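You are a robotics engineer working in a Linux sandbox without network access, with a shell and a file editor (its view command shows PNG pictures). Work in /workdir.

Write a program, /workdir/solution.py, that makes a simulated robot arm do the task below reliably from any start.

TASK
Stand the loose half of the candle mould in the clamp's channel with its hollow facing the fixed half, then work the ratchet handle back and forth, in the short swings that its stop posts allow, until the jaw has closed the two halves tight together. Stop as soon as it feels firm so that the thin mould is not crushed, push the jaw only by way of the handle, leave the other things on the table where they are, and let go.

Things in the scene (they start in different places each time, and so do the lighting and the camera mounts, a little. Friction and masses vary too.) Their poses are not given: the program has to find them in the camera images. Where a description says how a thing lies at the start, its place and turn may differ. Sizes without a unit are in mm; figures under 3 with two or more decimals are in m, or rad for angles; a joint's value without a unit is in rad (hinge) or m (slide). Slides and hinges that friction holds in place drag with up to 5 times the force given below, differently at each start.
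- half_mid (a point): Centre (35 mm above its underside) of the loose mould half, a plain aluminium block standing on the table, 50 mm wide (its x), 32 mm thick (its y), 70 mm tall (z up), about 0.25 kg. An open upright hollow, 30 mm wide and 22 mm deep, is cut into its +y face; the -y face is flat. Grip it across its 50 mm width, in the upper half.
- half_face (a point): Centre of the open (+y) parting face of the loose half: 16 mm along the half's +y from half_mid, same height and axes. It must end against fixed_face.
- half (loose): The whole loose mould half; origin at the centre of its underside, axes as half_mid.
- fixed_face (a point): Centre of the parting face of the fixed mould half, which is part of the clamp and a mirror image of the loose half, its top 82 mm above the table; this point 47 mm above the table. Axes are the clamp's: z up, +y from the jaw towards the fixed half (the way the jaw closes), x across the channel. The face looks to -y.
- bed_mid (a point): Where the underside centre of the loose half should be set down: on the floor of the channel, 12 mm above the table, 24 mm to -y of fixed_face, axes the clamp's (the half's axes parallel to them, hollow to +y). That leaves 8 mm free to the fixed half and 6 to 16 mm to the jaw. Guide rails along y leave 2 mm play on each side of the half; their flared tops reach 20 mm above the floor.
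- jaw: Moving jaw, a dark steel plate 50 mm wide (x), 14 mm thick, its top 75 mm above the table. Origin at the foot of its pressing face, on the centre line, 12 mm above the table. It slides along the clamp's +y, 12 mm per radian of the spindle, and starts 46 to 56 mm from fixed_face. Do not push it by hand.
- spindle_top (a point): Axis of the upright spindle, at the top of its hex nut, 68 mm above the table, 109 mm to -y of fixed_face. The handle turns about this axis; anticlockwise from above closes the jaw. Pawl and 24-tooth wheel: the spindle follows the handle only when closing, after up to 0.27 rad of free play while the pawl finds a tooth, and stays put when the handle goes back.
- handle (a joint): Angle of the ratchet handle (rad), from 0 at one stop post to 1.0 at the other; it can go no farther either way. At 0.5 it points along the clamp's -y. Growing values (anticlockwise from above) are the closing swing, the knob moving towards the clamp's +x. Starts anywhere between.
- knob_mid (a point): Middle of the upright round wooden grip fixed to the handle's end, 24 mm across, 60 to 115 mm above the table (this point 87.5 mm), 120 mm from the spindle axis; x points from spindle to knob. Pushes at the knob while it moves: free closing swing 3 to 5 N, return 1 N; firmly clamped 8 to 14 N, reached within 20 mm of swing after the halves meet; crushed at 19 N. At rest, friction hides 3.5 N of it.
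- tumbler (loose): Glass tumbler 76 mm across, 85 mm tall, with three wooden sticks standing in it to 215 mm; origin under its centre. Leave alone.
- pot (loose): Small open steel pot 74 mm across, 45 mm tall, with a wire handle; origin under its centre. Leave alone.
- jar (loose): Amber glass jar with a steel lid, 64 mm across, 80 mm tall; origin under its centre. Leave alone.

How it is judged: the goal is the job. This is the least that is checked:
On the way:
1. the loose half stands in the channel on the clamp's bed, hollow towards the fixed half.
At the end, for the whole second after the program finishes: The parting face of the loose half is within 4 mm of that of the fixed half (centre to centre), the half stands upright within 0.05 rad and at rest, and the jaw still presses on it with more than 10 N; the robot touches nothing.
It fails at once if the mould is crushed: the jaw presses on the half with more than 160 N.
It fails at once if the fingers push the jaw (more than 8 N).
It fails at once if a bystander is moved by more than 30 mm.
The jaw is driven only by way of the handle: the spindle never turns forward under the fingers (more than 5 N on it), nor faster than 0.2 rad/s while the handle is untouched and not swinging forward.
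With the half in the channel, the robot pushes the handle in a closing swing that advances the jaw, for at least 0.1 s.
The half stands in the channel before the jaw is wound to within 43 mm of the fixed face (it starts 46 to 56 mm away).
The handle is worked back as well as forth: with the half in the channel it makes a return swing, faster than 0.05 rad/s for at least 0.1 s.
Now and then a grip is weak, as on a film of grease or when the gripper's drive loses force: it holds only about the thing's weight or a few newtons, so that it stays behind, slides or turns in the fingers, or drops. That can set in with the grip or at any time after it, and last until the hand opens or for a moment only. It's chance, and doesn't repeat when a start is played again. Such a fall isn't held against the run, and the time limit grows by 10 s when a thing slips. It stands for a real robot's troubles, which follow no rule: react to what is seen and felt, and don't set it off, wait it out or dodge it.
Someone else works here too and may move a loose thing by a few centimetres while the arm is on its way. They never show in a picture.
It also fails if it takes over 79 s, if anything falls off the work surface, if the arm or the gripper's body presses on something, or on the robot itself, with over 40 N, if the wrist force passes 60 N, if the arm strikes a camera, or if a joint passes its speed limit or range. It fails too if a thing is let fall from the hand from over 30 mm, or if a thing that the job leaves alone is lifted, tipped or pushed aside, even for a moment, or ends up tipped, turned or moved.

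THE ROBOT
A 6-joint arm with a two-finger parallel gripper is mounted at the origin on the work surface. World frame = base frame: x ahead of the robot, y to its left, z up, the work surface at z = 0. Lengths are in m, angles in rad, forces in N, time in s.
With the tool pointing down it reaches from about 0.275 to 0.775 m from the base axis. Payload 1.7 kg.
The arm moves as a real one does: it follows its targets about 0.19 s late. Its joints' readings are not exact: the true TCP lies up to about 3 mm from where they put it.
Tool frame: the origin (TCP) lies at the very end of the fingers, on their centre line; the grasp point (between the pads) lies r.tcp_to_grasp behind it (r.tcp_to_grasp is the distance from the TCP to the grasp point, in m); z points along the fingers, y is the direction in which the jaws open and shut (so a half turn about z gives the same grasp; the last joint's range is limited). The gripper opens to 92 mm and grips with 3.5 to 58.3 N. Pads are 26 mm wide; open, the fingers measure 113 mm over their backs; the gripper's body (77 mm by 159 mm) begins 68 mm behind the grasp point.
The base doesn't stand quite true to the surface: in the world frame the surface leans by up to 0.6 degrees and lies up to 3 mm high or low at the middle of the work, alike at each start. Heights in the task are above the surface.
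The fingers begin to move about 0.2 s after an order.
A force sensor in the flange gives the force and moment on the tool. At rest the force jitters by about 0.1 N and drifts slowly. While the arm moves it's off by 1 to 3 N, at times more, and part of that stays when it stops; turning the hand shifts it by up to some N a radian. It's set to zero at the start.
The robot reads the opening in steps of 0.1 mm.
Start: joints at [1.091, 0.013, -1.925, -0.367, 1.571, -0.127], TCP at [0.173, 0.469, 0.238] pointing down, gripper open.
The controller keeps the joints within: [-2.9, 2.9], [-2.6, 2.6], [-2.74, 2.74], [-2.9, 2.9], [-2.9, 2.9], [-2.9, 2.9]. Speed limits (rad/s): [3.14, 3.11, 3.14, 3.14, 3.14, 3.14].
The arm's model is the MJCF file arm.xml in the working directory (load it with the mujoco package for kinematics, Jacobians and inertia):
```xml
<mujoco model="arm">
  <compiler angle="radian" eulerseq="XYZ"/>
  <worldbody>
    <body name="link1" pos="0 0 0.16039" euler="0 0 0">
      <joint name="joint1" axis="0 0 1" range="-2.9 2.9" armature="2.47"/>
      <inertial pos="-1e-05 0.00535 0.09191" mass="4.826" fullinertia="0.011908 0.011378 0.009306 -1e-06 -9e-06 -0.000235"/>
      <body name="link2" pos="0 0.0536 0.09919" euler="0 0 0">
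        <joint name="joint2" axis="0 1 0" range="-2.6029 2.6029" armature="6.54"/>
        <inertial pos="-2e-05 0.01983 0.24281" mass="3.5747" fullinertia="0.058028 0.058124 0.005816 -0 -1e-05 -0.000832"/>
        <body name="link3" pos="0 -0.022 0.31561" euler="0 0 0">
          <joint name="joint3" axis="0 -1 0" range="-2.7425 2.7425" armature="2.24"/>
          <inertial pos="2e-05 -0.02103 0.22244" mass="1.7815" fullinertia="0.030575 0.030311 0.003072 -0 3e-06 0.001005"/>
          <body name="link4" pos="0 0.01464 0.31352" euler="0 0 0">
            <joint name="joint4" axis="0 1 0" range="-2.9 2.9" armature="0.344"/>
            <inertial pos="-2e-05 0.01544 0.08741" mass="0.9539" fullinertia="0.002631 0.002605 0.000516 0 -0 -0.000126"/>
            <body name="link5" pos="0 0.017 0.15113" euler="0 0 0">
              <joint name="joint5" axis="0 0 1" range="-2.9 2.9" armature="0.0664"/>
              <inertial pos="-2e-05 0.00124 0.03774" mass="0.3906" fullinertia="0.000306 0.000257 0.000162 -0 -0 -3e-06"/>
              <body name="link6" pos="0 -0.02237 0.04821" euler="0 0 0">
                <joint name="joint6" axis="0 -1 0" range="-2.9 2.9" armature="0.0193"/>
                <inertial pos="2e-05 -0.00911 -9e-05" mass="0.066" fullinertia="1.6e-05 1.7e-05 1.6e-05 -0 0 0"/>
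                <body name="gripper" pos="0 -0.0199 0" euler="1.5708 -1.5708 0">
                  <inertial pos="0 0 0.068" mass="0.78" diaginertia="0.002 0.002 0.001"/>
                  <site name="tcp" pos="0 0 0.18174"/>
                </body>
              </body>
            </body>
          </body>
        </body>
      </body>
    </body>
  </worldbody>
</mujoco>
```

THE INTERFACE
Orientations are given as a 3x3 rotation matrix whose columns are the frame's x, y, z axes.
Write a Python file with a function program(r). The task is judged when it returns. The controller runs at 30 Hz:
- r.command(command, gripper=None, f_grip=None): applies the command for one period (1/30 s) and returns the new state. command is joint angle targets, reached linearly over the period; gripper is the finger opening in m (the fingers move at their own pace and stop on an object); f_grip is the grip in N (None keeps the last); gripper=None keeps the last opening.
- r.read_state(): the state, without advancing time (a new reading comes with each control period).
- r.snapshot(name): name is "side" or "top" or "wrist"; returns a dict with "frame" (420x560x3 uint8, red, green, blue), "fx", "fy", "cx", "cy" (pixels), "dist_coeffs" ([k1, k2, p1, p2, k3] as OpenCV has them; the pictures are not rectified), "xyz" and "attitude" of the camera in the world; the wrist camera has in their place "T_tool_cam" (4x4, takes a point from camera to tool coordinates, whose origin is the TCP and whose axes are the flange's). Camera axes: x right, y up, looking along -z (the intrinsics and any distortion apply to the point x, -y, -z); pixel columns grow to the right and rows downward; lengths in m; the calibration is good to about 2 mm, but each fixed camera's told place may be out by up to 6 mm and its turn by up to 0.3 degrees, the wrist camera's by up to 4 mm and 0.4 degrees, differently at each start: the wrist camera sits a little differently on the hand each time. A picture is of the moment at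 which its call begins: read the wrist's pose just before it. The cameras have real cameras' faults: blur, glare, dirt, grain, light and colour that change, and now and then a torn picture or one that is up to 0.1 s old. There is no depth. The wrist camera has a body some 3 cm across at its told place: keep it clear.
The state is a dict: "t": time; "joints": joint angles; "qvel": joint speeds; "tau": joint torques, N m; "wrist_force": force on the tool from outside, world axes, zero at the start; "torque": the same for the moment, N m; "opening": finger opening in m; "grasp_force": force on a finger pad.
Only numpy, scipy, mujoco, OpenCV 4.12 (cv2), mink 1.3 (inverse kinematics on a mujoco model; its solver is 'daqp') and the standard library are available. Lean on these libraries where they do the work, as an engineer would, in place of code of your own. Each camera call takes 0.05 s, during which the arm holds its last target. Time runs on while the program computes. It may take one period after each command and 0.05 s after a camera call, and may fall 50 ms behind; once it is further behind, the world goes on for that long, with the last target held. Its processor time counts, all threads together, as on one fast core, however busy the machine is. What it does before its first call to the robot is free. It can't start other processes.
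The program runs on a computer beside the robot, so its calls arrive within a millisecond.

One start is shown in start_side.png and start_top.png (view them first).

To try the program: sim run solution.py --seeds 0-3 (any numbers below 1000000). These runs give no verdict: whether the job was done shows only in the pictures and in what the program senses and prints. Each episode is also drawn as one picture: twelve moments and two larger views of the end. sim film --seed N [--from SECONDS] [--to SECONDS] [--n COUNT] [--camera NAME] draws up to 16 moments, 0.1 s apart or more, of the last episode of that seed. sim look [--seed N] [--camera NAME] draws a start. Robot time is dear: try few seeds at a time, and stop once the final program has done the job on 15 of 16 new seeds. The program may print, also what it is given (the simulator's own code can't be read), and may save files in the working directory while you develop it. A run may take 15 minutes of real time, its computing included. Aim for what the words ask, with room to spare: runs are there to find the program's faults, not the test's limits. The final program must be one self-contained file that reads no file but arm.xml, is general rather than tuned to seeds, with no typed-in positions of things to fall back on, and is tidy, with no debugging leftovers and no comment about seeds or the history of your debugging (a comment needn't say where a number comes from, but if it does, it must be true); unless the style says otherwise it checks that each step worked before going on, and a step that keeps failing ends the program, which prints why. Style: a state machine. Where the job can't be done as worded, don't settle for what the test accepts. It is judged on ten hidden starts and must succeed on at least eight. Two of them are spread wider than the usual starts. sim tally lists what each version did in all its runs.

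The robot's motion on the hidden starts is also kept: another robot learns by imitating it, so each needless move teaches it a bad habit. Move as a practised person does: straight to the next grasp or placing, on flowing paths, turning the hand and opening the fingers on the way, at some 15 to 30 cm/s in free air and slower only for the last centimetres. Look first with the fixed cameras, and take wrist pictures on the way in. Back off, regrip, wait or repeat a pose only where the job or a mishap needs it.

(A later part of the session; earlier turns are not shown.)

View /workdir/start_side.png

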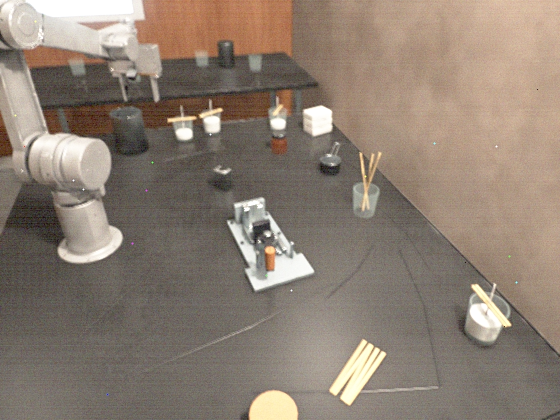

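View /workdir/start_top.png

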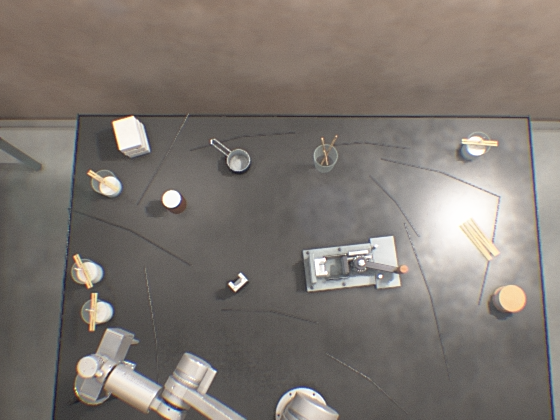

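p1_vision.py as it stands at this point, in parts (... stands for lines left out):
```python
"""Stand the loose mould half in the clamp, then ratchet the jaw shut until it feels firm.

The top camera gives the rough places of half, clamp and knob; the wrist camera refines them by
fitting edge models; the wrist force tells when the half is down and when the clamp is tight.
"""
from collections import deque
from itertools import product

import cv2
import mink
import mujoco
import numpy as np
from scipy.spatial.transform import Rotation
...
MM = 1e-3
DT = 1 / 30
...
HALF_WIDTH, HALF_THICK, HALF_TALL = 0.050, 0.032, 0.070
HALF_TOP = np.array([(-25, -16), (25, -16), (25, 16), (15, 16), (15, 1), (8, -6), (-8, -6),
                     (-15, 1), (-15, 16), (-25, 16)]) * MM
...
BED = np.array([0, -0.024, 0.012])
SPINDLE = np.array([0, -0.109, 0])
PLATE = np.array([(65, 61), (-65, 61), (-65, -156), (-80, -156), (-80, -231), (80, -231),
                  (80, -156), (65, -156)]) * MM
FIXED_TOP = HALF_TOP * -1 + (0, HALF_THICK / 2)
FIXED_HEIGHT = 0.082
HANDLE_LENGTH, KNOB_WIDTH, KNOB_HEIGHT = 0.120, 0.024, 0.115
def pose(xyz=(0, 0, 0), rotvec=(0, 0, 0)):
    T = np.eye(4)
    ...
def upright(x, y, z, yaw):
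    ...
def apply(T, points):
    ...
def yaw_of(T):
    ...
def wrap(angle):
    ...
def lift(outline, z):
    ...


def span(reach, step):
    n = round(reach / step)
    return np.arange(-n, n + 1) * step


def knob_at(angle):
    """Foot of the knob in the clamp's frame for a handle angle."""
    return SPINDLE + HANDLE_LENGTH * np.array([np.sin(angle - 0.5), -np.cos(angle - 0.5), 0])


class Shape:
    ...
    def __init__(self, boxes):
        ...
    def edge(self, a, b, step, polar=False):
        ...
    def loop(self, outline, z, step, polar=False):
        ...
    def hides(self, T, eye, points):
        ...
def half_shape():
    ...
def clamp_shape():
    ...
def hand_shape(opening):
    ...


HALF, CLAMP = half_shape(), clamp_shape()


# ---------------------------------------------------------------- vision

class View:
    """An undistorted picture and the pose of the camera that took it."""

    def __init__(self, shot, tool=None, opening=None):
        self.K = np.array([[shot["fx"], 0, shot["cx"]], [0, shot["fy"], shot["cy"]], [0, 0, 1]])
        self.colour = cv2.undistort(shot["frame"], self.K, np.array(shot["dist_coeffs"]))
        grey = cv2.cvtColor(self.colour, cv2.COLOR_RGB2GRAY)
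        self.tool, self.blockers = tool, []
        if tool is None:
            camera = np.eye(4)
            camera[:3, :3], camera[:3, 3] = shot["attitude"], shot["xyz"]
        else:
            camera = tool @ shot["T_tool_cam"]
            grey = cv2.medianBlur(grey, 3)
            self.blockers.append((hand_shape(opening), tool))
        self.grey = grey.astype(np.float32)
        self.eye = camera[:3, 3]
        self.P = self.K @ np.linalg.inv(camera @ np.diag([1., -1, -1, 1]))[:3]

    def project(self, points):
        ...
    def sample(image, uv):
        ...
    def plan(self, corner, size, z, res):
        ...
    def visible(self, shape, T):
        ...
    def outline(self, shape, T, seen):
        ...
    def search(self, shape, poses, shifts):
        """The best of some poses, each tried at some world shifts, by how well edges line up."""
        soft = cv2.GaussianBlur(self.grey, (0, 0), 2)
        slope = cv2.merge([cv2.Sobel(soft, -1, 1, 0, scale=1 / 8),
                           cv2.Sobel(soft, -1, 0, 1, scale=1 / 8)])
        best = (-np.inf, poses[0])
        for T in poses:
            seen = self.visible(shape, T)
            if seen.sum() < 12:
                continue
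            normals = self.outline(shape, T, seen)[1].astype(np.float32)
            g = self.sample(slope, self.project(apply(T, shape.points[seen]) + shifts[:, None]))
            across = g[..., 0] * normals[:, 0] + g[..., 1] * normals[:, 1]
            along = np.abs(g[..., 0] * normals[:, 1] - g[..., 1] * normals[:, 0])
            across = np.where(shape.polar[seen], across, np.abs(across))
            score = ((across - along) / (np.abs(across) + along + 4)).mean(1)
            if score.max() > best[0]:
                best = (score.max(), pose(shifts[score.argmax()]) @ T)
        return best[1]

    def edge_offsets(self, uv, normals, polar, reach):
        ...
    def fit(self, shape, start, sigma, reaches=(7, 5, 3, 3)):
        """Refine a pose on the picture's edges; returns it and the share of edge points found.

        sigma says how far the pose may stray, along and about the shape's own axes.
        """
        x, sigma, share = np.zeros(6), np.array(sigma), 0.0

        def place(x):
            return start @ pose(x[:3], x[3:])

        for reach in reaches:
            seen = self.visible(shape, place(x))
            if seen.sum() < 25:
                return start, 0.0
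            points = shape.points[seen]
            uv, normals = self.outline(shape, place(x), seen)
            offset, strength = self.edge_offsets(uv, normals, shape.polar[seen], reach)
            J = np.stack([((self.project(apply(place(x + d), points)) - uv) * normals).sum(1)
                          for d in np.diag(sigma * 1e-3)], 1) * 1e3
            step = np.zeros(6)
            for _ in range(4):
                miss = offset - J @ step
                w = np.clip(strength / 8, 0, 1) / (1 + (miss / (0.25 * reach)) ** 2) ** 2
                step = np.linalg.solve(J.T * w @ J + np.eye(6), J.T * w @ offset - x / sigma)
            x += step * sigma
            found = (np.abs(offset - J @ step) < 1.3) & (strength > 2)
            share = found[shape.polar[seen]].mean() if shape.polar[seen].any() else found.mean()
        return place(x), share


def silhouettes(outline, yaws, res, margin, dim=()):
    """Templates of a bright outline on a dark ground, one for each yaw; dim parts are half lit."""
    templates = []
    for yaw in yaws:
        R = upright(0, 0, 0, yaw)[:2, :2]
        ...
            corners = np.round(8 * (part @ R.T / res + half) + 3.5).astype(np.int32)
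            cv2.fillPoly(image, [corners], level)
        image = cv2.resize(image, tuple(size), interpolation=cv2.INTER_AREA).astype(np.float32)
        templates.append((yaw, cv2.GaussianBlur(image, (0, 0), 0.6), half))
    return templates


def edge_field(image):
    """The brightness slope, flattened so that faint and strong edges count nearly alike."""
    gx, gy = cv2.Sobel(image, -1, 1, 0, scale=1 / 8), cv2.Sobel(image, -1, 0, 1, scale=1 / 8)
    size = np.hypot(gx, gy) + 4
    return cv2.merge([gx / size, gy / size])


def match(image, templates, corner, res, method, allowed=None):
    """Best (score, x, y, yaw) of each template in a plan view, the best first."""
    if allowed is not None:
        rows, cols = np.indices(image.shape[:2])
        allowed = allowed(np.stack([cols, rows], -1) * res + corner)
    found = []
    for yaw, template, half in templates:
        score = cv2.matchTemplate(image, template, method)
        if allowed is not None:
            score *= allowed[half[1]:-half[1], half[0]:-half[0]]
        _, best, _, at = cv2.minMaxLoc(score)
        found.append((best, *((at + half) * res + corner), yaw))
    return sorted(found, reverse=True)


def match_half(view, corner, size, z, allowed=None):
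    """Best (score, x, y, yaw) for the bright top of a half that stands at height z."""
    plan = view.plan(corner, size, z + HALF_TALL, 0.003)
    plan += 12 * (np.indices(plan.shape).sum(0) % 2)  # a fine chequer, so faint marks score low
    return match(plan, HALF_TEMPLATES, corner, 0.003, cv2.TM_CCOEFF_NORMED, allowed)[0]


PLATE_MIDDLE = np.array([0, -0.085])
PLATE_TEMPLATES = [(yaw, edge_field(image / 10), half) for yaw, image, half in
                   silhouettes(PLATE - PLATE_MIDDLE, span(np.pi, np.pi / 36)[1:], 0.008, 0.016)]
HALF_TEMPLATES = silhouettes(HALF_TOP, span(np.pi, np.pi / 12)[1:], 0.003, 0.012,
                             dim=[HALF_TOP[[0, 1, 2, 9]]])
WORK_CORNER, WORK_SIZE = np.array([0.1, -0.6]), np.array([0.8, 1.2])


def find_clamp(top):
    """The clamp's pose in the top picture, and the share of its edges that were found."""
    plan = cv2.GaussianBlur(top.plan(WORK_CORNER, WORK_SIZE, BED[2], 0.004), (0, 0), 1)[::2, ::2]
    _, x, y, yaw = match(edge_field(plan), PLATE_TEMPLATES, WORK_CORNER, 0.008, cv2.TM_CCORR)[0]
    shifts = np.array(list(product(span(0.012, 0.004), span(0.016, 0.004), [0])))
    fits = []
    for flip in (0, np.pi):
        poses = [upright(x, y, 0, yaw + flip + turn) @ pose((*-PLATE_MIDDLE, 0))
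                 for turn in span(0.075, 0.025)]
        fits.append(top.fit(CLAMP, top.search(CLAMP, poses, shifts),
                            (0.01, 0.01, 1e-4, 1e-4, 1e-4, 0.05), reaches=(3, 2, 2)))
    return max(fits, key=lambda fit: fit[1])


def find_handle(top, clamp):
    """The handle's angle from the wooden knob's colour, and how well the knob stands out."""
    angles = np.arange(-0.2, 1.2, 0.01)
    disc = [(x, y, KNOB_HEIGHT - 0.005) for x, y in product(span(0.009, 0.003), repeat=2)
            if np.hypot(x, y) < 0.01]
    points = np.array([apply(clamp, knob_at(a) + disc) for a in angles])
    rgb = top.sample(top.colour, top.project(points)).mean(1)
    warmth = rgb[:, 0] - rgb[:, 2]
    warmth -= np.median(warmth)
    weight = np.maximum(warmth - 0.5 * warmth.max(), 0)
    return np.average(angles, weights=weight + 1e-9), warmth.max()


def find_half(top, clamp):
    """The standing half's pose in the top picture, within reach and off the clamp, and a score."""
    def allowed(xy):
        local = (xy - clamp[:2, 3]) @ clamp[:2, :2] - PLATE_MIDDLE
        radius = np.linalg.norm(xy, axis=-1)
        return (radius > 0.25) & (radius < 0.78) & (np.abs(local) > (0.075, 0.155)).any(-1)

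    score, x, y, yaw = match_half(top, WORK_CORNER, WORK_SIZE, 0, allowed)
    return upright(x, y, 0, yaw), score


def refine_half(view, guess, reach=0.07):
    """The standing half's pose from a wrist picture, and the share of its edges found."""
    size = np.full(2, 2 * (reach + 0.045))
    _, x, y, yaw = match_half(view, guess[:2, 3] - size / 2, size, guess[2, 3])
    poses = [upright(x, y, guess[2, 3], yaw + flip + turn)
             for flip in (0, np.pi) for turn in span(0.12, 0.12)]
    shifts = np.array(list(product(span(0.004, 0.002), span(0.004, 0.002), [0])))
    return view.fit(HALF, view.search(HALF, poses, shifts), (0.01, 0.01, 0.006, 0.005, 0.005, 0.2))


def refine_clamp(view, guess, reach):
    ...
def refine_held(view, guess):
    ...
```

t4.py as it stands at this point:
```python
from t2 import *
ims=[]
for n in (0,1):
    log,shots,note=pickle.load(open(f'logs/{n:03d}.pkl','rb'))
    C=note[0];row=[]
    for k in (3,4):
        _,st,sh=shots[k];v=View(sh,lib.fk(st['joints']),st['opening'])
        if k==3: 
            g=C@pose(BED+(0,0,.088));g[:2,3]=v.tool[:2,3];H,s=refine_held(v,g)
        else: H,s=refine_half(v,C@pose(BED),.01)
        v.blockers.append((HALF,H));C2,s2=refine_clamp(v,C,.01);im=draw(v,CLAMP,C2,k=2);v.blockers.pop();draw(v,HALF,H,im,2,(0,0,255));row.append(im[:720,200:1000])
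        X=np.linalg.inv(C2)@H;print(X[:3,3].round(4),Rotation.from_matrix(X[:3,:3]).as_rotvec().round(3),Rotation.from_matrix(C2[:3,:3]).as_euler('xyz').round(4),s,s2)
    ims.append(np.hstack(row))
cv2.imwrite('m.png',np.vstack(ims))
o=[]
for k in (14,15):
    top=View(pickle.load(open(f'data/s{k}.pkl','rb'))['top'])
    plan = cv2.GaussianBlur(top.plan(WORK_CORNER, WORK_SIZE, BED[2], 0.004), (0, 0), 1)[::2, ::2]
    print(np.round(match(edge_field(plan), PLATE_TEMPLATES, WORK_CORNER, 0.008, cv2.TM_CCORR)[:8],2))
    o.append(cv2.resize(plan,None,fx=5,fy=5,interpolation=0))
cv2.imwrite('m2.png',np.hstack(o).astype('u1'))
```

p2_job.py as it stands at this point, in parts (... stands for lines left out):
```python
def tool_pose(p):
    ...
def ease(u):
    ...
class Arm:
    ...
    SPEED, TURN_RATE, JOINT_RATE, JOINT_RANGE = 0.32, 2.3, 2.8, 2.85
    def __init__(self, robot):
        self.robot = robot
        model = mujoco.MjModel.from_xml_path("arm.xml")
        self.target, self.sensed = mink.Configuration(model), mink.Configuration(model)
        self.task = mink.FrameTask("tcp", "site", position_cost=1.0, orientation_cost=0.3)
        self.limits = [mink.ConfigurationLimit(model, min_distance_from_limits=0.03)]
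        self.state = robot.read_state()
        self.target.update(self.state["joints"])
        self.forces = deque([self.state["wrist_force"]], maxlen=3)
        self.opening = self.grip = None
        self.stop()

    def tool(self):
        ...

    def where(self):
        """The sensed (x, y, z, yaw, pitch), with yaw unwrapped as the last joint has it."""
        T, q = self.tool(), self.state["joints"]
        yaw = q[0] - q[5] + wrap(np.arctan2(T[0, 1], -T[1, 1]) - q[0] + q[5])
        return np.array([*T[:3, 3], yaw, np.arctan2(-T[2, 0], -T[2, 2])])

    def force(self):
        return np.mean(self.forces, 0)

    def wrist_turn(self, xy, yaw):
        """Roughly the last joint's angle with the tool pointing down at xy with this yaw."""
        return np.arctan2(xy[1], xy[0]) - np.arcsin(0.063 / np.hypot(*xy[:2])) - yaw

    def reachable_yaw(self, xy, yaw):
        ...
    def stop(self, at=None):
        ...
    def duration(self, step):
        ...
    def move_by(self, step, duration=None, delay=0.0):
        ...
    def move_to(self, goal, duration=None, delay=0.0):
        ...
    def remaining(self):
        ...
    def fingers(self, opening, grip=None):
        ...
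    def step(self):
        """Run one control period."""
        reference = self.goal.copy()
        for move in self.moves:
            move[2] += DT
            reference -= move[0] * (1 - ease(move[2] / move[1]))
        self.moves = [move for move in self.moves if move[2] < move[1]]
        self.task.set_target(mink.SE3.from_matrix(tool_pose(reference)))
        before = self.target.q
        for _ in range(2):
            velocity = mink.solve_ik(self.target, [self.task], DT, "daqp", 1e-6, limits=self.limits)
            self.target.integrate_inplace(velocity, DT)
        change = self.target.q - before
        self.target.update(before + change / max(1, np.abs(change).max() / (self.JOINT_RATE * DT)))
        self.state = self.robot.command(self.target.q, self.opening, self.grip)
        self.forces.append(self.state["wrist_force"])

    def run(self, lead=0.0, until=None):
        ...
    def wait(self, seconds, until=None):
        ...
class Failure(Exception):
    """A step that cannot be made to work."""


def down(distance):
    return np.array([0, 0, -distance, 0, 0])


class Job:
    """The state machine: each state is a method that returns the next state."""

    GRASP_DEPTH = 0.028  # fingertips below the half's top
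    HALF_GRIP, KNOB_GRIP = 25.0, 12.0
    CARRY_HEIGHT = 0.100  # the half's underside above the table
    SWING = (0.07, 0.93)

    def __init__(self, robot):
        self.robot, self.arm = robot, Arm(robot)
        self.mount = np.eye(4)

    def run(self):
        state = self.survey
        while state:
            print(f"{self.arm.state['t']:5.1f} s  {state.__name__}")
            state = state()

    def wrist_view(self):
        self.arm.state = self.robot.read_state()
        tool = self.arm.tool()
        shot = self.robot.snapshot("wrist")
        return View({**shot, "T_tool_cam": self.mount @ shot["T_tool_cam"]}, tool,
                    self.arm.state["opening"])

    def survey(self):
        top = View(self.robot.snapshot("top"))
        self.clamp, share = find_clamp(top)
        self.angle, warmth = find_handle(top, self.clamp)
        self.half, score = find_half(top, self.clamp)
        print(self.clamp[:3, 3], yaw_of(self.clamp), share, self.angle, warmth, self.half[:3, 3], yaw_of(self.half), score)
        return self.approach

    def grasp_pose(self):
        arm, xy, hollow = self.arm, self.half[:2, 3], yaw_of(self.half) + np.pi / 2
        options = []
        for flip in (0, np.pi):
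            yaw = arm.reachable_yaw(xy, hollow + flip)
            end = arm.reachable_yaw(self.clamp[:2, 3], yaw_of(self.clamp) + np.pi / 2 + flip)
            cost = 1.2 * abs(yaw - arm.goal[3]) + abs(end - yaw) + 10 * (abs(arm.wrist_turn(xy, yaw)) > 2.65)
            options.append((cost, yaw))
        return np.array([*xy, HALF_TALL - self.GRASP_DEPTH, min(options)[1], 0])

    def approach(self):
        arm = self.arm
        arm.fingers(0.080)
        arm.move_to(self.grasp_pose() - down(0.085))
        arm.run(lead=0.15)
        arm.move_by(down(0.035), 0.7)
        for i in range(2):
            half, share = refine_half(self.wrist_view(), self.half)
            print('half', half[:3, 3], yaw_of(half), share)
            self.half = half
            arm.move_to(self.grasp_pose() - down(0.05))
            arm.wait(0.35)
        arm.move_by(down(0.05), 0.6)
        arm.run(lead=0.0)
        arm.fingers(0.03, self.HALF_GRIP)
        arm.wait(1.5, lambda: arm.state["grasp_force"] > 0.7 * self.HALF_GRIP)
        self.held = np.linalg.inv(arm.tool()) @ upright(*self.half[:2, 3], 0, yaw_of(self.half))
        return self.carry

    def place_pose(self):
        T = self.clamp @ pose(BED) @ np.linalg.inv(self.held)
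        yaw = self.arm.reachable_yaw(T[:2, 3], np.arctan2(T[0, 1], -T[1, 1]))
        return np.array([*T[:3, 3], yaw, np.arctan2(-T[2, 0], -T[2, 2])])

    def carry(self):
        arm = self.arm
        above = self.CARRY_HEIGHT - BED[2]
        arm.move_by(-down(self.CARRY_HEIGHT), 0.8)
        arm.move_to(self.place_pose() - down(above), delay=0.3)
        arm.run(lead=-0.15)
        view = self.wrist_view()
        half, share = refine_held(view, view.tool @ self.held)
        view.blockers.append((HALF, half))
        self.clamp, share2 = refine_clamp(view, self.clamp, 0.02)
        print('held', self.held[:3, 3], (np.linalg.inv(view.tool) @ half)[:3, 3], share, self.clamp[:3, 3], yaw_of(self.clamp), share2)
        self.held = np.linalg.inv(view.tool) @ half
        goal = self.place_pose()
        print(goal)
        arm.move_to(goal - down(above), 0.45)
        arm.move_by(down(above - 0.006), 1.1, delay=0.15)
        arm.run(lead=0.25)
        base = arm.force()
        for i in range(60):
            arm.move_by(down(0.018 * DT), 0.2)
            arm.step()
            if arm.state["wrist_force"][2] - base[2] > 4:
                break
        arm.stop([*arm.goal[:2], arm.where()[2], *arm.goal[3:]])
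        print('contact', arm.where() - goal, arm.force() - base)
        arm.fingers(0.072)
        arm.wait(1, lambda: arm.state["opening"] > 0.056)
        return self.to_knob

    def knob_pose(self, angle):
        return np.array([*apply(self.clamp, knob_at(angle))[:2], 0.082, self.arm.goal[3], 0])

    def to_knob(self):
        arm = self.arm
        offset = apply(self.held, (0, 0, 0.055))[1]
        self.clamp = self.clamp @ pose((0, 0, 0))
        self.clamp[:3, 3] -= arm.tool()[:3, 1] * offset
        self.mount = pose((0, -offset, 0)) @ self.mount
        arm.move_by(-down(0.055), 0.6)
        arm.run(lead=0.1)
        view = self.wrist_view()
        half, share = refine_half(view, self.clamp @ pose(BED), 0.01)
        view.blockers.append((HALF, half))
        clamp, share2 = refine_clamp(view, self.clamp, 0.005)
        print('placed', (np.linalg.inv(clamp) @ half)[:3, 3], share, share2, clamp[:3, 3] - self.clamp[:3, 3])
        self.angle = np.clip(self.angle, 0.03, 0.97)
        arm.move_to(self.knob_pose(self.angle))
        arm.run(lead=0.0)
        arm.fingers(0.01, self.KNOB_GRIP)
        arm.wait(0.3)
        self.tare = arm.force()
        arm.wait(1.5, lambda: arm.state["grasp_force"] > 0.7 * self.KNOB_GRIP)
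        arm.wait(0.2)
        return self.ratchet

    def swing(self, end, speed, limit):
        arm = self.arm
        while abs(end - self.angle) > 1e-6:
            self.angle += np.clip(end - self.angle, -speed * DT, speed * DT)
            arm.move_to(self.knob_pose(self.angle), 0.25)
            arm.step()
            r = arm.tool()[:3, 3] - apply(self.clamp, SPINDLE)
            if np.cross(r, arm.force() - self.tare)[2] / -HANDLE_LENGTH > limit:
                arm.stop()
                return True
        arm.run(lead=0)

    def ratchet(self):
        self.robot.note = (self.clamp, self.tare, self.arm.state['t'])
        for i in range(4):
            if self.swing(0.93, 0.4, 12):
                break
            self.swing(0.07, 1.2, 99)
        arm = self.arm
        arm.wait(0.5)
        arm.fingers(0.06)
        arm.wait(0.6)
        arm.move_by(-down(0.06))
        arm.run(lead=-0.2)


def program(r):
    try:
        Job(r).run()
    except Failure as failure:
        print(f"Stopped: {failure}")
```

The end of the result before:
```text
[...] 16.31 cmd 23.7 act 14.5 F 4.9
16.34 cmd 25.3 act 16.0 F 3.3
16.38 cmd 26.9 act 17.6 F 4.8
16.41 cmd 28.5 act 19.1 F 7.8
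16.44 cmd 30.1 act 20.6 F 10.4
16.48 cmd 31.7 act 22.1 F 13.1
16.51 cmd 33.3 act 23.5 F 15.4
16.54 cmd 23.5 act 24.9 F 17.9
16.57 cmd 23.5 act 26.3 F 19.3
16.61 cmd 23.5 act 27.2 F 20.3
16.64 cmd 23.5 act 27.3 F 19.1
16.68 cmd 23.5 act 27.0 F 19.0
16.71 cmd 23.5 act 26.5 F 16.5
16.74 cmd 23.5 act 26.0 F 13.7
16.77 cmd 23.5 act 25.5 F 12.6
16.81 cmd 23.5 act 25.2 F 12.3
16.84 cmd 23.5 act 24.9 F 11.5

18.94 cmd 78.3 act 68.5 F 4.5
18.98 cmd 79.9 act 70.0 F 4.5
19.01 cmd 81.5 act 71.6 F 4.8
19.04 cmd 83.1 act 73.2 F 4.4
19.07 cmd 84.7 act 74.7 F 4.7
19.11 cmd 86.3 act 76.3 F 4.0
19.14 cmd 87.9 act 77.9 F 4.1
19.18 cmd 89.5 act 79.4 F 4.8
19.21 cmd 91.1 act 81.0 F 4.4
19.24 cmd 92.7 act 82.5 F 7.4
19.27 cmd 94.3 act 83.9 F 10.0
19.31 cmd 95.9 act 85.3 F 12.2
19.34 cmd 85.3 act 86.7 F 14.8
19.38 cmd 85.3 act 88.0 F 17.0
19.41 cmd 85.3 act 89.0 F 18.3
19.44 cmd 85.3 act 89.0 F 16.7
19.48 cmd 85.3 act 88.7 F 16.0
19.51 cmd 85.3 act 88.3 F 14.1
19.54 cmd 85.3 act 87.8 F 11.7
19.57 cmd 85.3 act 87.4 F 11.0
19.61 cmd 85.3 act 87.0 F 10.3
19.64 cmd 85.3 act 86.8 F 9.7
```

```bash
cd /workdir; python - <<'E'
s=open('p1_vision.py').read()
s=s.replace('''PLATE_TEMPLATES = [(yaw, edge_field(image / 10), half) for yaw, image, half in''','''PLATE_TEMPLATES = [(yaw, slope_of(image) / 255, half) for yaw, image, half in''')
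a=s.index('def edge_field');b=s.index('def match(')
s=s[:a]+s[b:]
s=s.replace('''class View:''','''def slope_of(image, size=1):
    """The brightness slope per pixel, as a two-channel picture."""
    scale = 1 / 2 if size == 1 else 1 / 8
    return cv2.merge([cv2.Sobel(image, -1, 1, 0, ksize=size, scale=scale),
                      cv2.Sobel(image, -1, 0, 1, ksize=size, scale=scale)])


class View:''')
s=s.replace('''    plan = cv2.GaussianBlur(top.plan(WORK_CORNER, WORK_SIZE, BED[2], 0.004), (0, 0), 1)[::2, ::2]
    _, x, y, yaw = match(edge_field(plan), PLATE''','''    plan = top.plan(WORK_CORNER, WORK_SIZE, BED[2], 0.004)
    detail = cv2.GaussianBlur(plan, (0, 0), 1) - cv2.GaussianBlur(plan, (0, 0), 6)
    edges = slope_of(detail[::2, ::2], 3)
    edges /= np.linalg.norm(edges, axis=2, keepdims=True) + 4  # faint and strong count alike
    _, x, y, yaw = match(edges, PLATE''')
s=s.replace('''        soft = cv2.GaussianBlur(self.grey, (0, 0), 2)
        slope = cv2.merge([cv2.Sobel(soft, -1, 1, 0, scale=1 / 8),
                           cv2.Sobel(soft, -1, 0, 1, scale=1 / 8)])
        best = (-np.inf, poses[0])
''','''        ranked = [(-np.inf, poses[0])]
''')
s=s.replace("self.sample(slope, self.proj","self.sample(self.slope, self.proj")
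s=s.replace('''        self.eye = camera''','''        self.slope = slope_of(cv2.GaussianBlur(self.grey, (0, 0), 2))
        self.eye = camera''')
s=s.replace('''            if score.max() > best[0]:
                best = (score.max(), pose(shifts[score.argmax()]) @ T)
        return best[1]
''','''            ranked.append((score.max(), pose(shifts[score.argmax()]) @ T))
        return [T for _, T in sorted(ranked, key=lambda entry: -entry[0])]
''')
s=s.replace('"""The best of some poses, each tried at some world shifts, by how well edges line up."""','"""The poses, each moved by its best world shift, ranked by how well edges line up."""')
s=s.replace('''        return place(x), share

''','''        return place(x), share

    def locate(self, shape, poses, shifts, sigma, tries=1, reaches=(7, 5, 3, 3)):
        """Search, refine the most promising poses and return the best (pose, share)."""
        fits = [self.fit(shape, T, sigma, reaches) for T in self.search(shape, poses, shifts)[:tries]]
        return max(fits, key=lambda fit: fit[1])

''')
s=s.replace('''def knob_at''','''def grid(x, y, step):
    """Level shifts out to x and y either way."""
    return np.array(list(product(span(x, step), span(y, step), [0])))


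def knob_at''')
a=s.index('    shifts = np.array(list(product(span(0.012');b=s.index('def find_handle')
s=s[:a]+'''    poses = [upright(x, y, 0, yaw + flip + turn) @ pose((*-PLATE_MIDDLE, 0))
             for flip in (0, np.pi) for turn in span(0.075, 0.025)]
    return top.locate(CLAMP, poses, grid(0.012, 0.016, 0.004), ON_TABLE, 3, (3, 2, 2))


'''+s[b:]
s=s.replace('''np.array([0.8, 1.2])
''','''np.array([0.8, 1.2])
ON_TABLE = (0.01, 0.01, 1e-4, 1e-4, 1e-4, 0.05)
''')
s=s.replace("def find_half(top, clamp):","def find_half(top, clamp, decoys=()):")
s=s.replace('''        return (radius > 0.25) & (radius < 0.78) & (np.abs(local) > (0.075, 0.155)).any(-1)
''','''        free = (radius > 0.25) & (radius < 0.78) & (np.abs(local) > (0.075, 0.155)).any(-1)
        for decoy in decoys:
            free &= np.linalg.norm(xy - decoy, axis=-1) > 0.04
        return free
''')
a=s.index('    shifts = np.array(list(product(span(0.004, 0.002), span(0.004')
s=s[:a]+'''    return view.locate(HALF, poses, grid(0.004, 0.004, 0.002),
                       (0.01, 0.01, 0.006, 0.005, 0.005, 0.2), tries=2)


def refine_clamp(view, guess, reach):
    """The clamp's pose from a wrist picture, and the share of its edges found."""
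    return view.locate(CLAMP, [guess], grid(reach, reach, 0.0025),
                       (0.01, 0.01, 0.006, 0.006, 0.006, 0.03))


def refine_held(view, guess):
    """The pose of the half between the fingers, where it may have slid or turned."""
    def attempt(tips, slides, reach, tries):
        pivot = np.array([0, 0, HALF_TALL - 0.015])
        poses = [guess @ pose(pivot - (0, 0, slide), (tip, 0, 0)) @ pose(-pivot)
                 for tip in tips for slide in slides]
        return view.locate(HALF, poses, grid(0.0045, reach, 0.0015) @ guess[:3, :3].T,
                           (0.006, 0.01, 0.01, 0.03, 0.004, 0.008), tries)

    fingers, view.blockers = view.blockers, []
    half, share = attempt(span(0.08, 0.08), span(0.003, 0.003), 0.003, 2)
    if share < 0.75:
        moved = attempt(span(0.4, 0.1), np.arange(-0.008, 0.025, 0.004), 0.009, 4)
        if moved[1] > share + 0.1:
            half, share = moved
    view.blockers = fingers
    return half, share
'''
open('p1_vision.py','w').write(s)

s=open('p2_job.py').read()
s=s.replace('''        self.forces = deque([self.state["wrist_force"]], maxlen=3)
''','''        self.loads = deque([np.zeros(6)], maxlen=8)
''').replace('''    def force(self):
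        return np.mean(self.forces, 0)
''','''    def load(self, periods=1):
        """Force and moment on the tool, averaged over the last few periods."""
        return np.mean(list(self.loads)[-periods:], 0)
''').replace('self.forces.append(self.state["wrist_force"])','self.loads.append(np.r_[self.state["wrist_force"], self.state["torque"]])')
s=s[:s.index('class Job:')]+'''class Job:
    """The state machine: each state is a method that returns the next state."""

    GRASP_DEPTH = 0.028  # fingertips below the half's top
    OPEN_FOR_HALF, OPEN_FOR_KNOB = 0.074, 0.060
    HALF_GRIP, KNOB_GRIP = 25.0, 10.0
    CARRY_HEIGHT = 0.098  # the half's underside above the bed
    KNOB_LEVEL = 0.082  # fingertips above the table
    BACK, FORTH = 0.07, 0.93  # ends of the swing, clear of the stop posts
    STROKE = 3 * 2 * np.pi / 24  # a full swing gains three teeth
    LEAST_WINDING, MOST_WINDING = (0.046 - HALF_THICK) / 0.012, (0.056 - HALF_THICK) / 0.012
    RETURN_RATE, FREE_RATE, FEEL_RATE, CREEP_RATE = 1.2, 0.7, 0.23, 0.1
    TOUCH_RISE, FIRM_RISE = 2.5, 4.8  # push at the knob above that of the free swing

    def __init__(self, robot):
        self.robot, self.arm = robot, Arm(robot)
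        self.mount = np.eye(4)  # correction to the wrist camera's told place
        self.setbacks = Counter()
        self.decoys = []
        self.wound = 0.0  # the spindle has turned no further than this
        self.engage = None  # handle angle at which the pawl next finds a tooth
        self.free_pushes = []

    def run(self):
        state = self.survey
        while state:
            print(f"{self.arm.state['t']:5.1f} s  {state.__name__}")
            state = state()

    def setback(self, what, limit=3):
        """Note a failed check; the same one failing again and again ends the program."""
        self.setbacks[what] += 1
        print(f"         {what}")
        if self.setbacks[what] > limit:
            raise Failure(f"{what} ({self.setbacks[what]} times)")

    def wrist_view(self):
        self.arm.state = self.robot.read_state()
        tool = self.arm.tool()
        shot = self.robot.snapshot("wrist")
        return View({**shot, "T_tool_cam": self.mount @ shot["T_tool_cam"]}, tool,
                    self.arm.state["opening"])

    def bump(self, limit):
        """A test for the force on the tool having changed by more than the limit from now."""
        rest = self.arm.load(6)[:3]
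        return lambda: np.linalg.norm(self.arm.load()[:3] - rest) > limit

    def dropped(self):
        return self.arm.state["opening"] < HALF_WIDTH - 0.005

    def close_on(self, width, grip):
        """Shut the fingers; true if they stop on something of this width."""
        arm, openings = self.arm, deque(maxlen=3)

        def stopped():
            openings.append(arm.state["opening"])
            return len(openings) == 3 and np.ptp(openings) < 0.0005 and (
                arm.state["grasp_force"] > 1 and openings[-1] < width + 0.004)

        arm.fingers(width - 0.015, grip)
        arm.wait(1.3, stopped)
        return abs(arm.state["opening"] - width) < 0.004

    def open_to(self, opening):
        """Open the fingers, and wait until they are clear of what they held."""
        arm = self.arm
        clear = min(arm.state["opening"] + 0.006, opening - 0.002)
        arm.fingers(opening)
        if not arm.wait(1.5, lambda: arm.state["opening"] > clear):
            raise Failure("the fingers do not open")

    # ---- fetching the half

    def survey(self):
        """Find clamp, handle and half from above; two pictures must agree, as one may be torn."""
        top, again = (View(self.robot.snapshot("top")) for _ in range(2))
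        self.clamp, share = find_clamp(top)
        self.clamp_from_top = self.clamp
        same, same_share = again.fit(CLAMP, self.clamp, ON_TABLE, (3, 2))
        (self.angle, warmth), (angle, _) = (find_handle(v, self.clamp) for v in (top, again))
        self.half, score = find_half(top, self.clamp, self.decoys)
        print('DBG', self.clamp[:2, 3], yaw_of(self.clamp), share, same_share, self.angle, angle, warmth, self.half[:2, 3], yaw_of(self.half), score)
        if min(share, same_share) < 0.55 or np.linalg.norm(same - self.clamp) > 0.03:
            self.setback("the clamp is not seen clearly from above", 6)
        elif warmth < 8 or abs(angle - self.angle) > 0.05:
            self.setback("the knob is not seen clearly from above", 6)
        elif score < 0.5:
            self.setback("the half is not seen clearly from above", 6)
        else:
            return self.approach
        return self.survey

    def grasp_pose(self):
        """Of the two grasps across the half's width, the one with less turning on to the clamp."""
        arm, xy = self.arm, self.half[:2, 3]
        options = []
        for side in (np.pi / 2, -np.pi / 2):
            yaw = arm.reachable_yaw(xy, yaw_of(self.half) + side)
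            end = arm.reachable_yaw(self.clamp[:2, 3], yaw_of(self.clamp) + side)
            cramped = max(abs(arm.wrist_turn(xy, yaw)) - 2.6, 0)
            options.append((1.2 * abs(yaw - arm.goal[3]) + abs(end - yaw) + 40 * cramped, yaw))
        return np.array([*xy, self.half[2, 3] + HALF_TALL - self.GRASP_DEPTH, min(options)[1], 0])

    def approach(self):
        """Fly to the half and sink over it, correcting from wrist pictures on the way in."""
        arm = self.arm
        arm.fingers(self.OPEN_FOR_HALF)
        arm.move_to(self.grasp_pose() - down(0.095))
        arm.run(lead=0.45)
        arm.move_by(down(0.05), 1.0)
        arm.wait(0.35)
        confirmed = False
        for _ in range(7):
            half, share = refine_half(self.wrist_view(), self.half)
            print('DBG half', half[:3, 3], yaw_of(half), share)
            if share < 0.55:
                arm.wait(0.2)
                continue
            self.half = upright(*half[:2, 3], self.half[2, 3], yaw_of(half))
            step = self.grasp_pose() - down(0.045) - arm.goal
            arm.move_by(step)
            small = np.linalg.norm(step[:3]) < 0.006 and abs(step[3]) < 0.1
            if confirmed and small:
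                return self.grasp
            confirmed = True
            arm.run(lead=0.3 if small else 0.1)
        self.setback("the half is not where it was seen")
        return self.recover

    def grasp(self):
        arm = self.arm
        arm.move_by(down(0.045), 0.7)
        if arm.run(lead=0.1, until=self.bump(10)):
            self.setback("the fingers met something on the way down")
            return self.recover
        if not self.close_on(HALF_WIDTH, self.HALF_GRIP):
            self.setback("the fingers did not close on the half")
            return self.recover
        self.held = np.linalg.inv(arm.tool()) @ self.half
        self.nudge = 0.0
        return self.carry

    # ---- standing it in the channel

    def place_pose(self):
        """The tool pose that stands the held half on the bed."""
        T = self.clamp @ pose(BED + (self.nudge, 0, 0)) @ np.linalg.inv(self.held)
        yaw = self.arm.reachable_yaw(T[:2, 3], np.arctan2(T[0, 1], -T[1, 1]))
        return np.array([*T[:3, 3], yaw, np.arctan2(-T[2, 0], -T[2, 2])])

    def carry(self):
        arm = self.arm
        above = self.place_pose() - down(self.CARRY_HEIGHT)
        arm.move_by(down(arm.goal[2] - above[2]), 0.85)
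        arm.move_to(above, delay=0.3)
        if arm.run(lead=-0.05, until=self.dropped):
            self.setback("the half slipped out of the fingers")
            return self.recover
        return self.align

    def align(self):
        """Measure the held half and the clamp in one picture, so the camera's errors cancel."""
        arm = self.arm
        view = self.wrist_view()
        half, half_share = refine_held(view, view.tool @ self.held)
        view.blockers.append((HALF, half))
        clamp, clamp_share = refine_clamp(view, self.clamp, 0.0225)
        print('DBG held', self.held[:3, 3], (np.linalg.inv(view.tool) @ half)[:3, 3], half_share, clamp[:3, 3], yaw_of(clamp), clamp_share)
        if self.dropped():
            self.setback("the half slipped out of the fingers")
            return self.recover
        if half_share < 0.45 or clamp_share < 0.5:
            self.setback("the half or the channel is not seen clearly from the wrist", 8)
            arm.wait(0.15)
            return self.align

        # The pads centre the half, which shows how far sideways the camera really sits.
        held = np.linalg.inv(view.tool) @ half
        sideways = pose((0, -apply(held, (0, 0, HALF_TALL - 0.015))[1], 0))
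        self.mount, self.held = sideways @ self.mount, sideways @ held
        self.clamp = view.tool @ sideways @ np.linalg.inv(view.tool) @ clamp
        step = self.place_pose() - arm.goal
        step[2] = 0
        arm.move_by(step)
        return self.lower

    def lower(self):
        """Lower the half between jaw and fixed half, the last millimetres by feel."""
        arm, seat = self.arm, self.place_pose()
        rest, bumped = arm.load(6), self.bump(7)
        drop = max(arm.goal[2] - seat[2] - 0.004, 0)
        arm.move_by(down(drop), 0.5 + 7 * drop, delay=max(arm.remaining() - 0.4, 0))
        touched = arm.run(lead=0.1, until=lambda: bumped() or self.dropped())
        while not touched and arm.goal[2] > seat[2] - 0.012:
            arm.move_by(down(0.012 * DT), 0.15)
            arm.step()
            touched = arm.load()[2] - rest[2] > 3.5 or self.dropped()
        height = arm.where()[2] - seat[2]
        force = (arm.load() - rest)[:3] @ self.clamp[:3, :3]
        print('DBG contact', height, force, arm.where() - seat)
        arm.stop(seat - down(height + 0.0005))
        if self.dropped():
            self.setback("the half slipped out of the fingers")
            return self.recover
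        if touched and height < 0.005:
            return self.release
        self.setback("the half did not come down on the bed", 5)
        if height < 0.022 and abs(force[0]) > 2:  # on a rail's flare: give way to it
            self.nudge += 0.0015 * np.sign(force[0])
        arm.move_by(-down(0.006), 0.3)
        arm.run(lead=-0.25)
        return self.align

    def seated(self, view):
        """Whether the half stands in the channel facing the fixed half; None if it is not seen."""
        clamp, clamp_share = refine_clamp(view, self.clamp, 0.0075)
        poses = [clamp @ upright(*BED + (0, -0.003, 0), turn) for turn in span(0.08, 0.08)]
        half, share = view.locate(HALF, poses, grid(0.003, 0.012, 0.0015) @ clamp[:3, :3].T,
                                  (0.004, 0.006, 0.003, 0.005, 0.005, 0.05), tries=2)
        local = np.linalg.inv(clamp) @ half
        print('DBG seated', local[:3, 3], yaw_of(local), share, clamp_share)
        if min(share, clamp_share) < 0.5:
            return None
        return bool((np.abs(local[:3, 3] - BED) < (0.004, 0.018, 0.006)).all()
                    and abs(yaw_of(local)) < 0.2)

    def release(self):
        """Let go, and check on the way up that the half stands in the channel."""
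        arm = self.arm
        self.open_to(self.OPEN_FOR_HALF)
        arm.move_by(down(arm.goal[2] - 0.108), 0.6)
        arm.run(lead=0.2)
        for _ in range(3):
            if self.seated(self.wrist_view()):
                return self.reach_knob
            arm.wait(0.25)
        self.setback("the half does not stand in the channel")
        return self.recover

    def recover(self):
        arm = self.arm
        arm.stop()
        arm.fingers(self.OPEN_FOR_HALF)
        arm.wait(0.3)
        arm.move_by(down(arm.goal[2] - 0.2))
        arm.run(lead=-0.3)
        self.wrist_view()
        self.robot.snapshot("top")
        raise Failure("recover")

    # ---- working the ratchet

    def knob_pose(self, angle):
        """The hand keeps its heading on the round knob, as turning it would shift the sensor."""
        return np.array([*apply(self.clamp, knob_at(angle) + (0, 0, self.KNOB_LEVEL)), self.heading, 0])

    def hand_angle(self):
        x, y, _ = apply(np.linalg.inv(self.clamp), self.arm.tool()[:3, 3]) - SPINDLE
        return 0.5 + np.arctan2(x, -y)

    def push(self, periods=1):
        """The closing moment about the spindle, as a force at the knob."""
        load = self.arm.load(periods) - self.tare
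        lever = self.arm.tool()[:3, 3] - apply(self.clamp, SPINDLE)
        return -(np.cross(lever, load[:3])[2] + load[5]) / HANDLE_LENGTH

    def reach_knob(self):
        """Glide over jaw and spindle, and bring the open fingers round the knob."""
        arm = self.arm
        self.angle, self.heading = np.clip(self.angle, 0.03, 0.97), arm.goal[3]
        arm.move_to(self.knob_pose(self.angle))
        if arm.run(lead=0.1, until=self.bump(10)):
            self.setback("the fingers met something on the way to the knob")
            return self.refind_knob
        return self.grip_knob

    def grip_knob(self):
        arm = self.arm
        arm.fingers(KNOB_WIDTH - 0.015, self.KNOB_GRIP)
        arm.wait(0.27)
        self.tare = arm.load(6)
        self.robot.note = (self.clamp, self.tare[:3], arm.state['t'] + 0.8)  # DBG
        if not self.close_on(KNOB_WIDTH, self.KNOB_GRIP):
            self.setback("the fingers did not close on the knob")
            return self.refind_knob
        return self.swing_back if self.angle > 0.62 else self.swing_forth

    def refind_knob(self):
        raise Failure("refind")

    def swing(self, end, rate, until=lambda: False):
        """Lead the knob along its arc; stops dead and returns True if `until` comes true."""
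        arm = self.arm
        while self.angle != end:
            stride = rate() * DT
            self.angle = float(np.clip(end, self.angle - stride, self.angle + stride))
            arm.move_to(self.knob_pose(self.angle), 0.2)
            arm.step()
            if until():
                break
        else:
            if not arm.run(lead=-0.07, until=until):
                return False
        self.angle = self.hand_angle()
        arm.stop(self.knob_pose(self.angle))
        return True

    def forced_open(self):
        return self.arm.state["opening"] > KNOB_WIDTH + 0.006

    def winding(self):
        """An upper bound on how far the spindle has turned."""
        return self.wound + max(self.angle - self.engage, 0)

    def rise(self, periods=1):
        """The push at the knob above that of the free closing swing."""
        free = np.median(self.free_pushes[-30:]) if len(self.free_pushes) > 5 else 4.0
        return self.push(periods) - max(free, 3.0)

    def swing_back(self):
        if self.engage is None:
            self.engage = self.BACK
        else:
            self.wound, self.engage = self.winding(), self.angle - self.STROKE
        if self.wound > self.MOST_WINDING + 1.2:
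            raise Failure("the clamp never became firm")
        if self.swing(self.BACK, lambda: self.RETURN_RATE, lambda: self.push(2) < -14):
            self.setback("the handle met resistance on its way back")
        return self.swing_forth

    def swing_forth(self):
        """Brisk while the halves cannot yet touch, then slowly, feeling for them to meet."""
        if self.engage is None:
            self.engage = self.angle

        def near():
            return self.winding() > self.LEAST_WINDING - 0.1

        def resisted():
            rise = self.rise()
            if self.hand_angle() > self.engage + 0.27 and not near():
                self.free_pushes.append(self.push())
            return rise > (self.TOUCH_RISE if near() else 2 * self.TOUCH_RISE) or self.forced_open()

        if not self.swing(self.FORTH, lambda: self.FEEL_RATE if near() else self.FREE_RATE, resisted):
            return self.swing_back
        return self.tighten

    def tighten(self):
        """Take the peak of the push as the arm comes to rest; creep on if it is not yet firm."""
        arm, peak = self.arm, self.rise(2)
        for _ in range(5):
            arm.step()
            peak = max(peak, self.rise(2))
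        print('DBG peak', peak, self.push() - self.rise(), self.angle, self.winding())
        if self.forced_open():
            return self.regrip
        if peak > self.FIRM_RISE and self.winding() > self.LEAST_WINDING - 0.1:
            return self.let_go
        end = max(min(self.angle + 0.08, self.FORTH), self.angle)
        if not self.swing(end, lambda: self.CREEP_RATE,
                          lambda: self.rise(2) > self.FIRM_RISE or self.forced_open()):
            return self.swing_forth if end < self.FORTH else self.swing_back
        return self.regrip if self.forced_open() else self.let_go

    def regrip(self):
        """The knob has forced the fingers apart: centre the hand on it and grip afresh."""
        self.setback("the grip on the knob gave way")
        arm = self.arm
        self.angle -= (arm.state["opening"] - KNOB_WIDTH) / 2 / HANDLE_LENGTH
        arm.move_to(self.knob_pose(self.angle))
        arm.fingers(self.OPEN_FOR_KNOB)
        arm.run(lead=-0.2)
        return self.grip_knob

    def let_go(self):
        arm = self.arm
        self.open_to(self.OPEN_FOR_KNOB)
        arm.move_by(-down(0.06))
        arm.run(lead=-0.25)
        if self.winding() < self.LEAST_WINDING - 0.25:
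            raise Failure("the handle became firm before the halves could have met")
        print("The halves are clamped firmly.")


def program(r):
    try:
        Job(r).run()
    except Failure as failure:
        print(f"Stopped: {failure}")
'''
open('p2_job.py','w').write(s)
E
sed -i 's/from collections import deque/from collections import Counter, deque/' p1_vision.py
OMP_NUM_THREADS=1 python t2.py | awk 'NR%2'; sed -i '/^o=\[\]/,$d' t4.py; python t4.py; cat p1_vision.py p2_job.py p3_dev.py > dev.py; sim run dev.py --seeds 1-4
```

```text
0 [0.4361 0.1005] 0.224 0.95 | 0.266 94 | [0.388 0.378] 0.26 0.88 0.14 0.042
1 [ 0.5368 -0.0808] -0.243 0.98 | 0.102 86 | [0.577 0.339] 1.57 0.89 0.13 0.041
2 [0.4361 0.03  ] 0.042 0.99 | 0.973 69 | [0.34 0.3 ] -1.05 0.9 0.129 0.04
3 [ 0.6163 -0.0706] -0.112 0.98 | 0.262 79 | [0.541 0.339] 2.62 0.87 0.129 0.043
4 [0.6108 0.1289] -0.213 0.92 | 0.931 83 | [0.466 0.18 ] -0.52 0.94 0.128 0.04
5 [0.6291 0.0528] -0.203 0.98 | 0.501 74 | [0.421 0.192] -2.62 0.92 0.134 0.042
6 [0.5235 0.101 ] -0.058 0.94 | 0.139 86 | [0.529 0.291] -1.31 0.91 0.133 0.042
7 [ 0.4954 -0.063 ] -0.133 0.98 | 0.157 65 | [0.505 0.3  ] 0.52 0.93 0.126 0.042
8 [ 0.5473 -0.0063] 0.142 0.98 | 0.152 76 | [0.511 0.273] -0.52 0.93 0.126 0.04
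9 [0.5409 0.035 ] 0.138 0.97 | 0.761 69 | [0.538 0.405] -1.83 0.8 0.124 0.04
10 [ 0.4985 -0.0587] -0.179 0.98 | 0.876 94 | [0.52  0.186] 1.57 0.86 0.127 0.042
11 [ 0.5017 -0.0307] -0.23 0.77 | 0.186 33 | [0.52 0.39] -2.88 0.81 0.125 0.038
12 [ 0.5941 -0.0076] -0.161 0.96 | 0.999 73 | [0.415 0.309] 0.52 0.91 0.126 0.041
13 [ 0.5915 -0.0517] -0.118 0.99 | 0.767 56 | [0.568 0.219] -2.88 0.91 0.127 0.039
14 [0.5208 0.0784] 0.184 0.98 | 0.898 57 | [0.394 0.372] 2.36 0.9 0.13 0.041
15 [0.501  0.0185] -0.226 0.98 | 0.916 66 | [0.523 0.168] 1.57 0.94 0.13 0.04
2 [390.2 365.1  -3.8] [2.000e-04 1.200e-03 2.255e-01] 1.0 0.015
4 [ 4.384e+02  8.960e+01 -1.000e-01] [-0.0009  0.0046  0.2321] 1.0 0.01
6 [ 4.382e+02  8.950e+01 -2.000e-01] [-0.004   0.0047  0.2314] 0.97 0.011
8 [ 4.392e+02  9.490e+01 -1.000e-01] [-0.0022  0.      0.2319] 0.95 0.011
10 [444.9  92.1  -0.7] [-0.0034 -0.0006  0.2311] 1.0 0.01
12 [443.3  88.5  -0.7] [-0.0033 -0.0023  0.231 ] 0.98 0.011
[-0.0039 -0.0106  0.0972] [ 0.01  -0.003 -0.004] [-0.0024  0.0068  0.2334] 0.7428571428571429 0.9770992366412213
[ 0.002  -0.0254  0.0115] [ 0.005 -0.008  0.007] [-0.0054  0.0089  0.2326] 0.7285714285714285 0.953125
[ 0.0071 -0.0244  0.0983] [-0.008 -0.001  0.005] [-0.0039  0.0017 -0.2006] 0.8 0.9777777777777777
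[ 0.0014 -0.022   0.0124] [ 0.002 -0.003 -0.006] [-0.0019  0.0029 -0.2008] 0.7571428571428571 0.824
seed 1: ran (18.25 s, 0.12 s of it while the program computed)
  peaks (forces smoothed over 0.04 s; joint_speed as a share of its limit): {'wrist_N': 16.79, 'joint_speed': 0.41}
  printed:
      0.0 s  survey
    DBG [0.4361 0.1005] 0.22423803235487358 0.9483568075117371 0.9483568075117371 0.2658833142827299 0.2658286467061451 93.70270270270272 [0.388 0.378] 0.2617993877991494 0.8849183320999146
      0.0 s  approach
    DBG half [ 0.3903  0.3661 -0.0002] 0.233240801940452 1.0
    DBG half [ 0.391   0.3645 -0.0036] 0.22530213590462853 0.8857142857142857
      2.2 s  grasp
      3.2 s  carry
      5.3 s  align
    DBG held [-0.     -0.0001  0.0425] [ 0.0015 -0.003   0.0446] 0.7 [ 0.439   0.0887 -0.0003] 0.23311286273396292 0.9629629629629629
      5.3 s  lower
    DBG contact 0.0007124490571011263 [-1.835   0.0352 11.0931] [ 0.0005 -0.0002  0.0007 -0.0002  0.0006]
      7.0 s  release
    DBG seated [ 0.0015 -0.0257  0.0118] 0.014158738713334954 0.8142857142857143 0.926829268292683
      7.7 s  reach_knob
      8.8 s  grip_knob
      9.3 s  swing_forth
     10.6 s  swing_back
     11.5 s  swing_forth
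     14.1 s  swing_back
     15.1 s  swing_forth
     15.7 s  tighten
    DBG peak 6.430551987794407 4.387662014399125 0.1567838636838208 1.4616968761959876
     15.9 s  let_go
    The halves are clamped firmly.
    logs/002.pkl
seed 2: ran (21.77 s, 0.13 s of it while the program computed)
  peaks (forces smoothed over 0.04 s; joint_speed as a share of its limit): {'wrist_N': 15.86, 'joint_speed': 0.66}; upsets: ['half was moved 19 mm at 1.8 s']
  printed:
      0.0 s  survey
    DBG [0.6291 0.0528] -0.20324841056519444 0.9812206572769953 0.9765258215962441 0.5014937782316535 0.4989220011017946 73.59459459459461 [0.421 0.192] -2.617993877991494 0.9150978326797485
      0.0 s  approach
    DBG half [0.4304 0.1797 0.0001] -2.6641660707636565 1.0
    DBG half [ 0.4309  0.1789 -0.001 ] -2.6599747263541427 1.0
      3.0 s  grasp
      4.0 s  carry
      7.5 s  align
    DBG held [-0.      0.0001  0.0424] [-0.0007  0.0006  0.0452] 0.7857142857142857 [ 0.6205  0.0558 -0.0016] -0.200741787685906 0.9204545454545454
      7.5 s  lower
    DBG contact 0.00026393916964352615 [-0.0651  0.1484  5.9911] [ 0.0004 -0.0007  0.0003 -0.0014  0.0004]
      9.2 s  release
    DBG seated [ 0.0003 -0.0238  0.0128] -0.004894040280962852 0.8428571428571429 1.0
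      9.9 s  reach_knob
     11.1 s  grip_knob
     11.6 s  swing_forth
     12.4 s  swing_back
     13.4 s  swing_forth
     15.3 s  swing_back
     16.2 s  swing_forth
     19.2 s  tighten
    DBG peak 5.7714467222824855 4.378115309789191 0.6884125182373861 1.7577150668006292
     19.4 s  let_go
    The halves are clamped firmly.
    logs/004.pkl
seed 3: ran (22.79 s, 0.12 s of it while the program computed)
  peaks (forces smoothed over 0.04 s; joint_speed as a share of its limit): {'wrist_N': 16.46, 'joint_speed': 0.58}; upsets: ['half was moved 25 mm at 0.8 s']
  printed:
      0.0 s  survey
    DBG [0.4361 0.03  ] 0.04232076693473557 0.9859154929577465 0.9812206572769953 0.9733224747968922 0.9733569226695606 68.77027027027027 [0.34 0.3 ] -1.0471975511965976 0.8982345461845398
      0.0 s  approach
    DBG half [0.3279 0.3285 0.0084] -1.1115803570593263 0.7714285714285715
    DBG half [0.3262 0.3266 0.0004] -1.108549535343403 0.9714285714285714
      2.2 s  grasp
      3.3 s  carry
      5.6 s  align
    DBG held [-0.0006 -0.      0.0429] [-0.0016  0.0005  0.0445] 0.7857142857142857 [0.4355 0.0363 0.0014] 0.04785184797471648 1.0
      5.6 s  lower
    DBG contact -0.0004585848423853747 [-2.9002 -0.0735  8.4257] [ 0.0002 -0.0001 -0.0005  0.      0.0001]
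      7.4 s  release
    DBG seated [ 0.0005 -0.0235  0.0134] 0.003745980959079445 0.5571428571428572 0.8760330578512396
      8.1 s  reach_knob
      9.2 s  grip_knob
      9.7 s  swing_back
     10.7 s  swing_forth
     12.2 s  swing_back
     13.2 s  swing_forth
     16.3 s  swing_back
     17.2 s  swing_forth
     20.3 s  tighten
    DBG peak 5.846866079176626 4.535491212212695 0.6838219711292727 2.1846182979241693
     20.4 s  let_go
    The halves are clamped firmly.
    logs/005.pkl
seed 4: ran (20.39 s, 0.12 s of it while the program computed)
  peaks (forces smoothed over 0.04 s; joint_speed as a share of its limit): {'wrist_N': 22.22, 'joint_speed': 0.28}
  printed:
      0.0 s  survey
    DBG [0.6108 0.1289] -0.21293095723007535 0.9248826291079812 0.9248826291079812 0.9310854420311387 0.930536679995277 82.72972972972973 [0.466 0.18 ] -0.5235987755982988 0.9382859468460083
      0.0 s  approach
    DBG half [ 0.4719  0.1853 -0.0014] -0.4594498486033394 0.8857142857142857
    DBG half [ 0.472   0.1843 -0.003 ] -0.4627969816183952 0.9
      3.2 s  grasp
      4.3 s  carry
      5.5 s  align
    DBG held [-0.0004  0.0003  0.0425] [ 0.0006 -0.0001  0.047 ] 0.6571428571428571 [ 0.6164  0.1326 -0.0027] -0.20025907414936772 0.9318181818181818
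      5.5 s  lower
    DBG contact -0.0009478096672781364 [-0.8825  0.0366  5.4981] [ 0.0001  0.     -0.0009  0.0001 -0.0001]
      7.3 s  release
    DBG seated [ 0.0001 -0.0259  0.0123] 0.004383774080933708 0.7428571428571429 0.8699186991869918
      8.0 s  reach_knob
      9.2 s  grip_knob
      9.7 s  swing_back
     10.6 s  swing_forth
     12.1 s  swing_back
     13.1 s  swing_forth
     16.2 s  swing_back
     17.1 s  swing_forth
     17.9 s  tighten
    DBG peak 5.63139295815931 4.9638909245944145 0.1616035827432445 1.662399909538141
     18.0 s  let_go
    The halves are clamped firmly.
    logs/003.pkl
seed 1 drawn, picture: /workdir/pics/film_23_1.png
seed 2 drawn, picture: /workdir/pics/film_23_2.png
seed 3 drawn, picture: /workdir/pics/film_23_3.png
seed 4 drawn, picture: /workdir/pics/film_23_4.png
4 run
```

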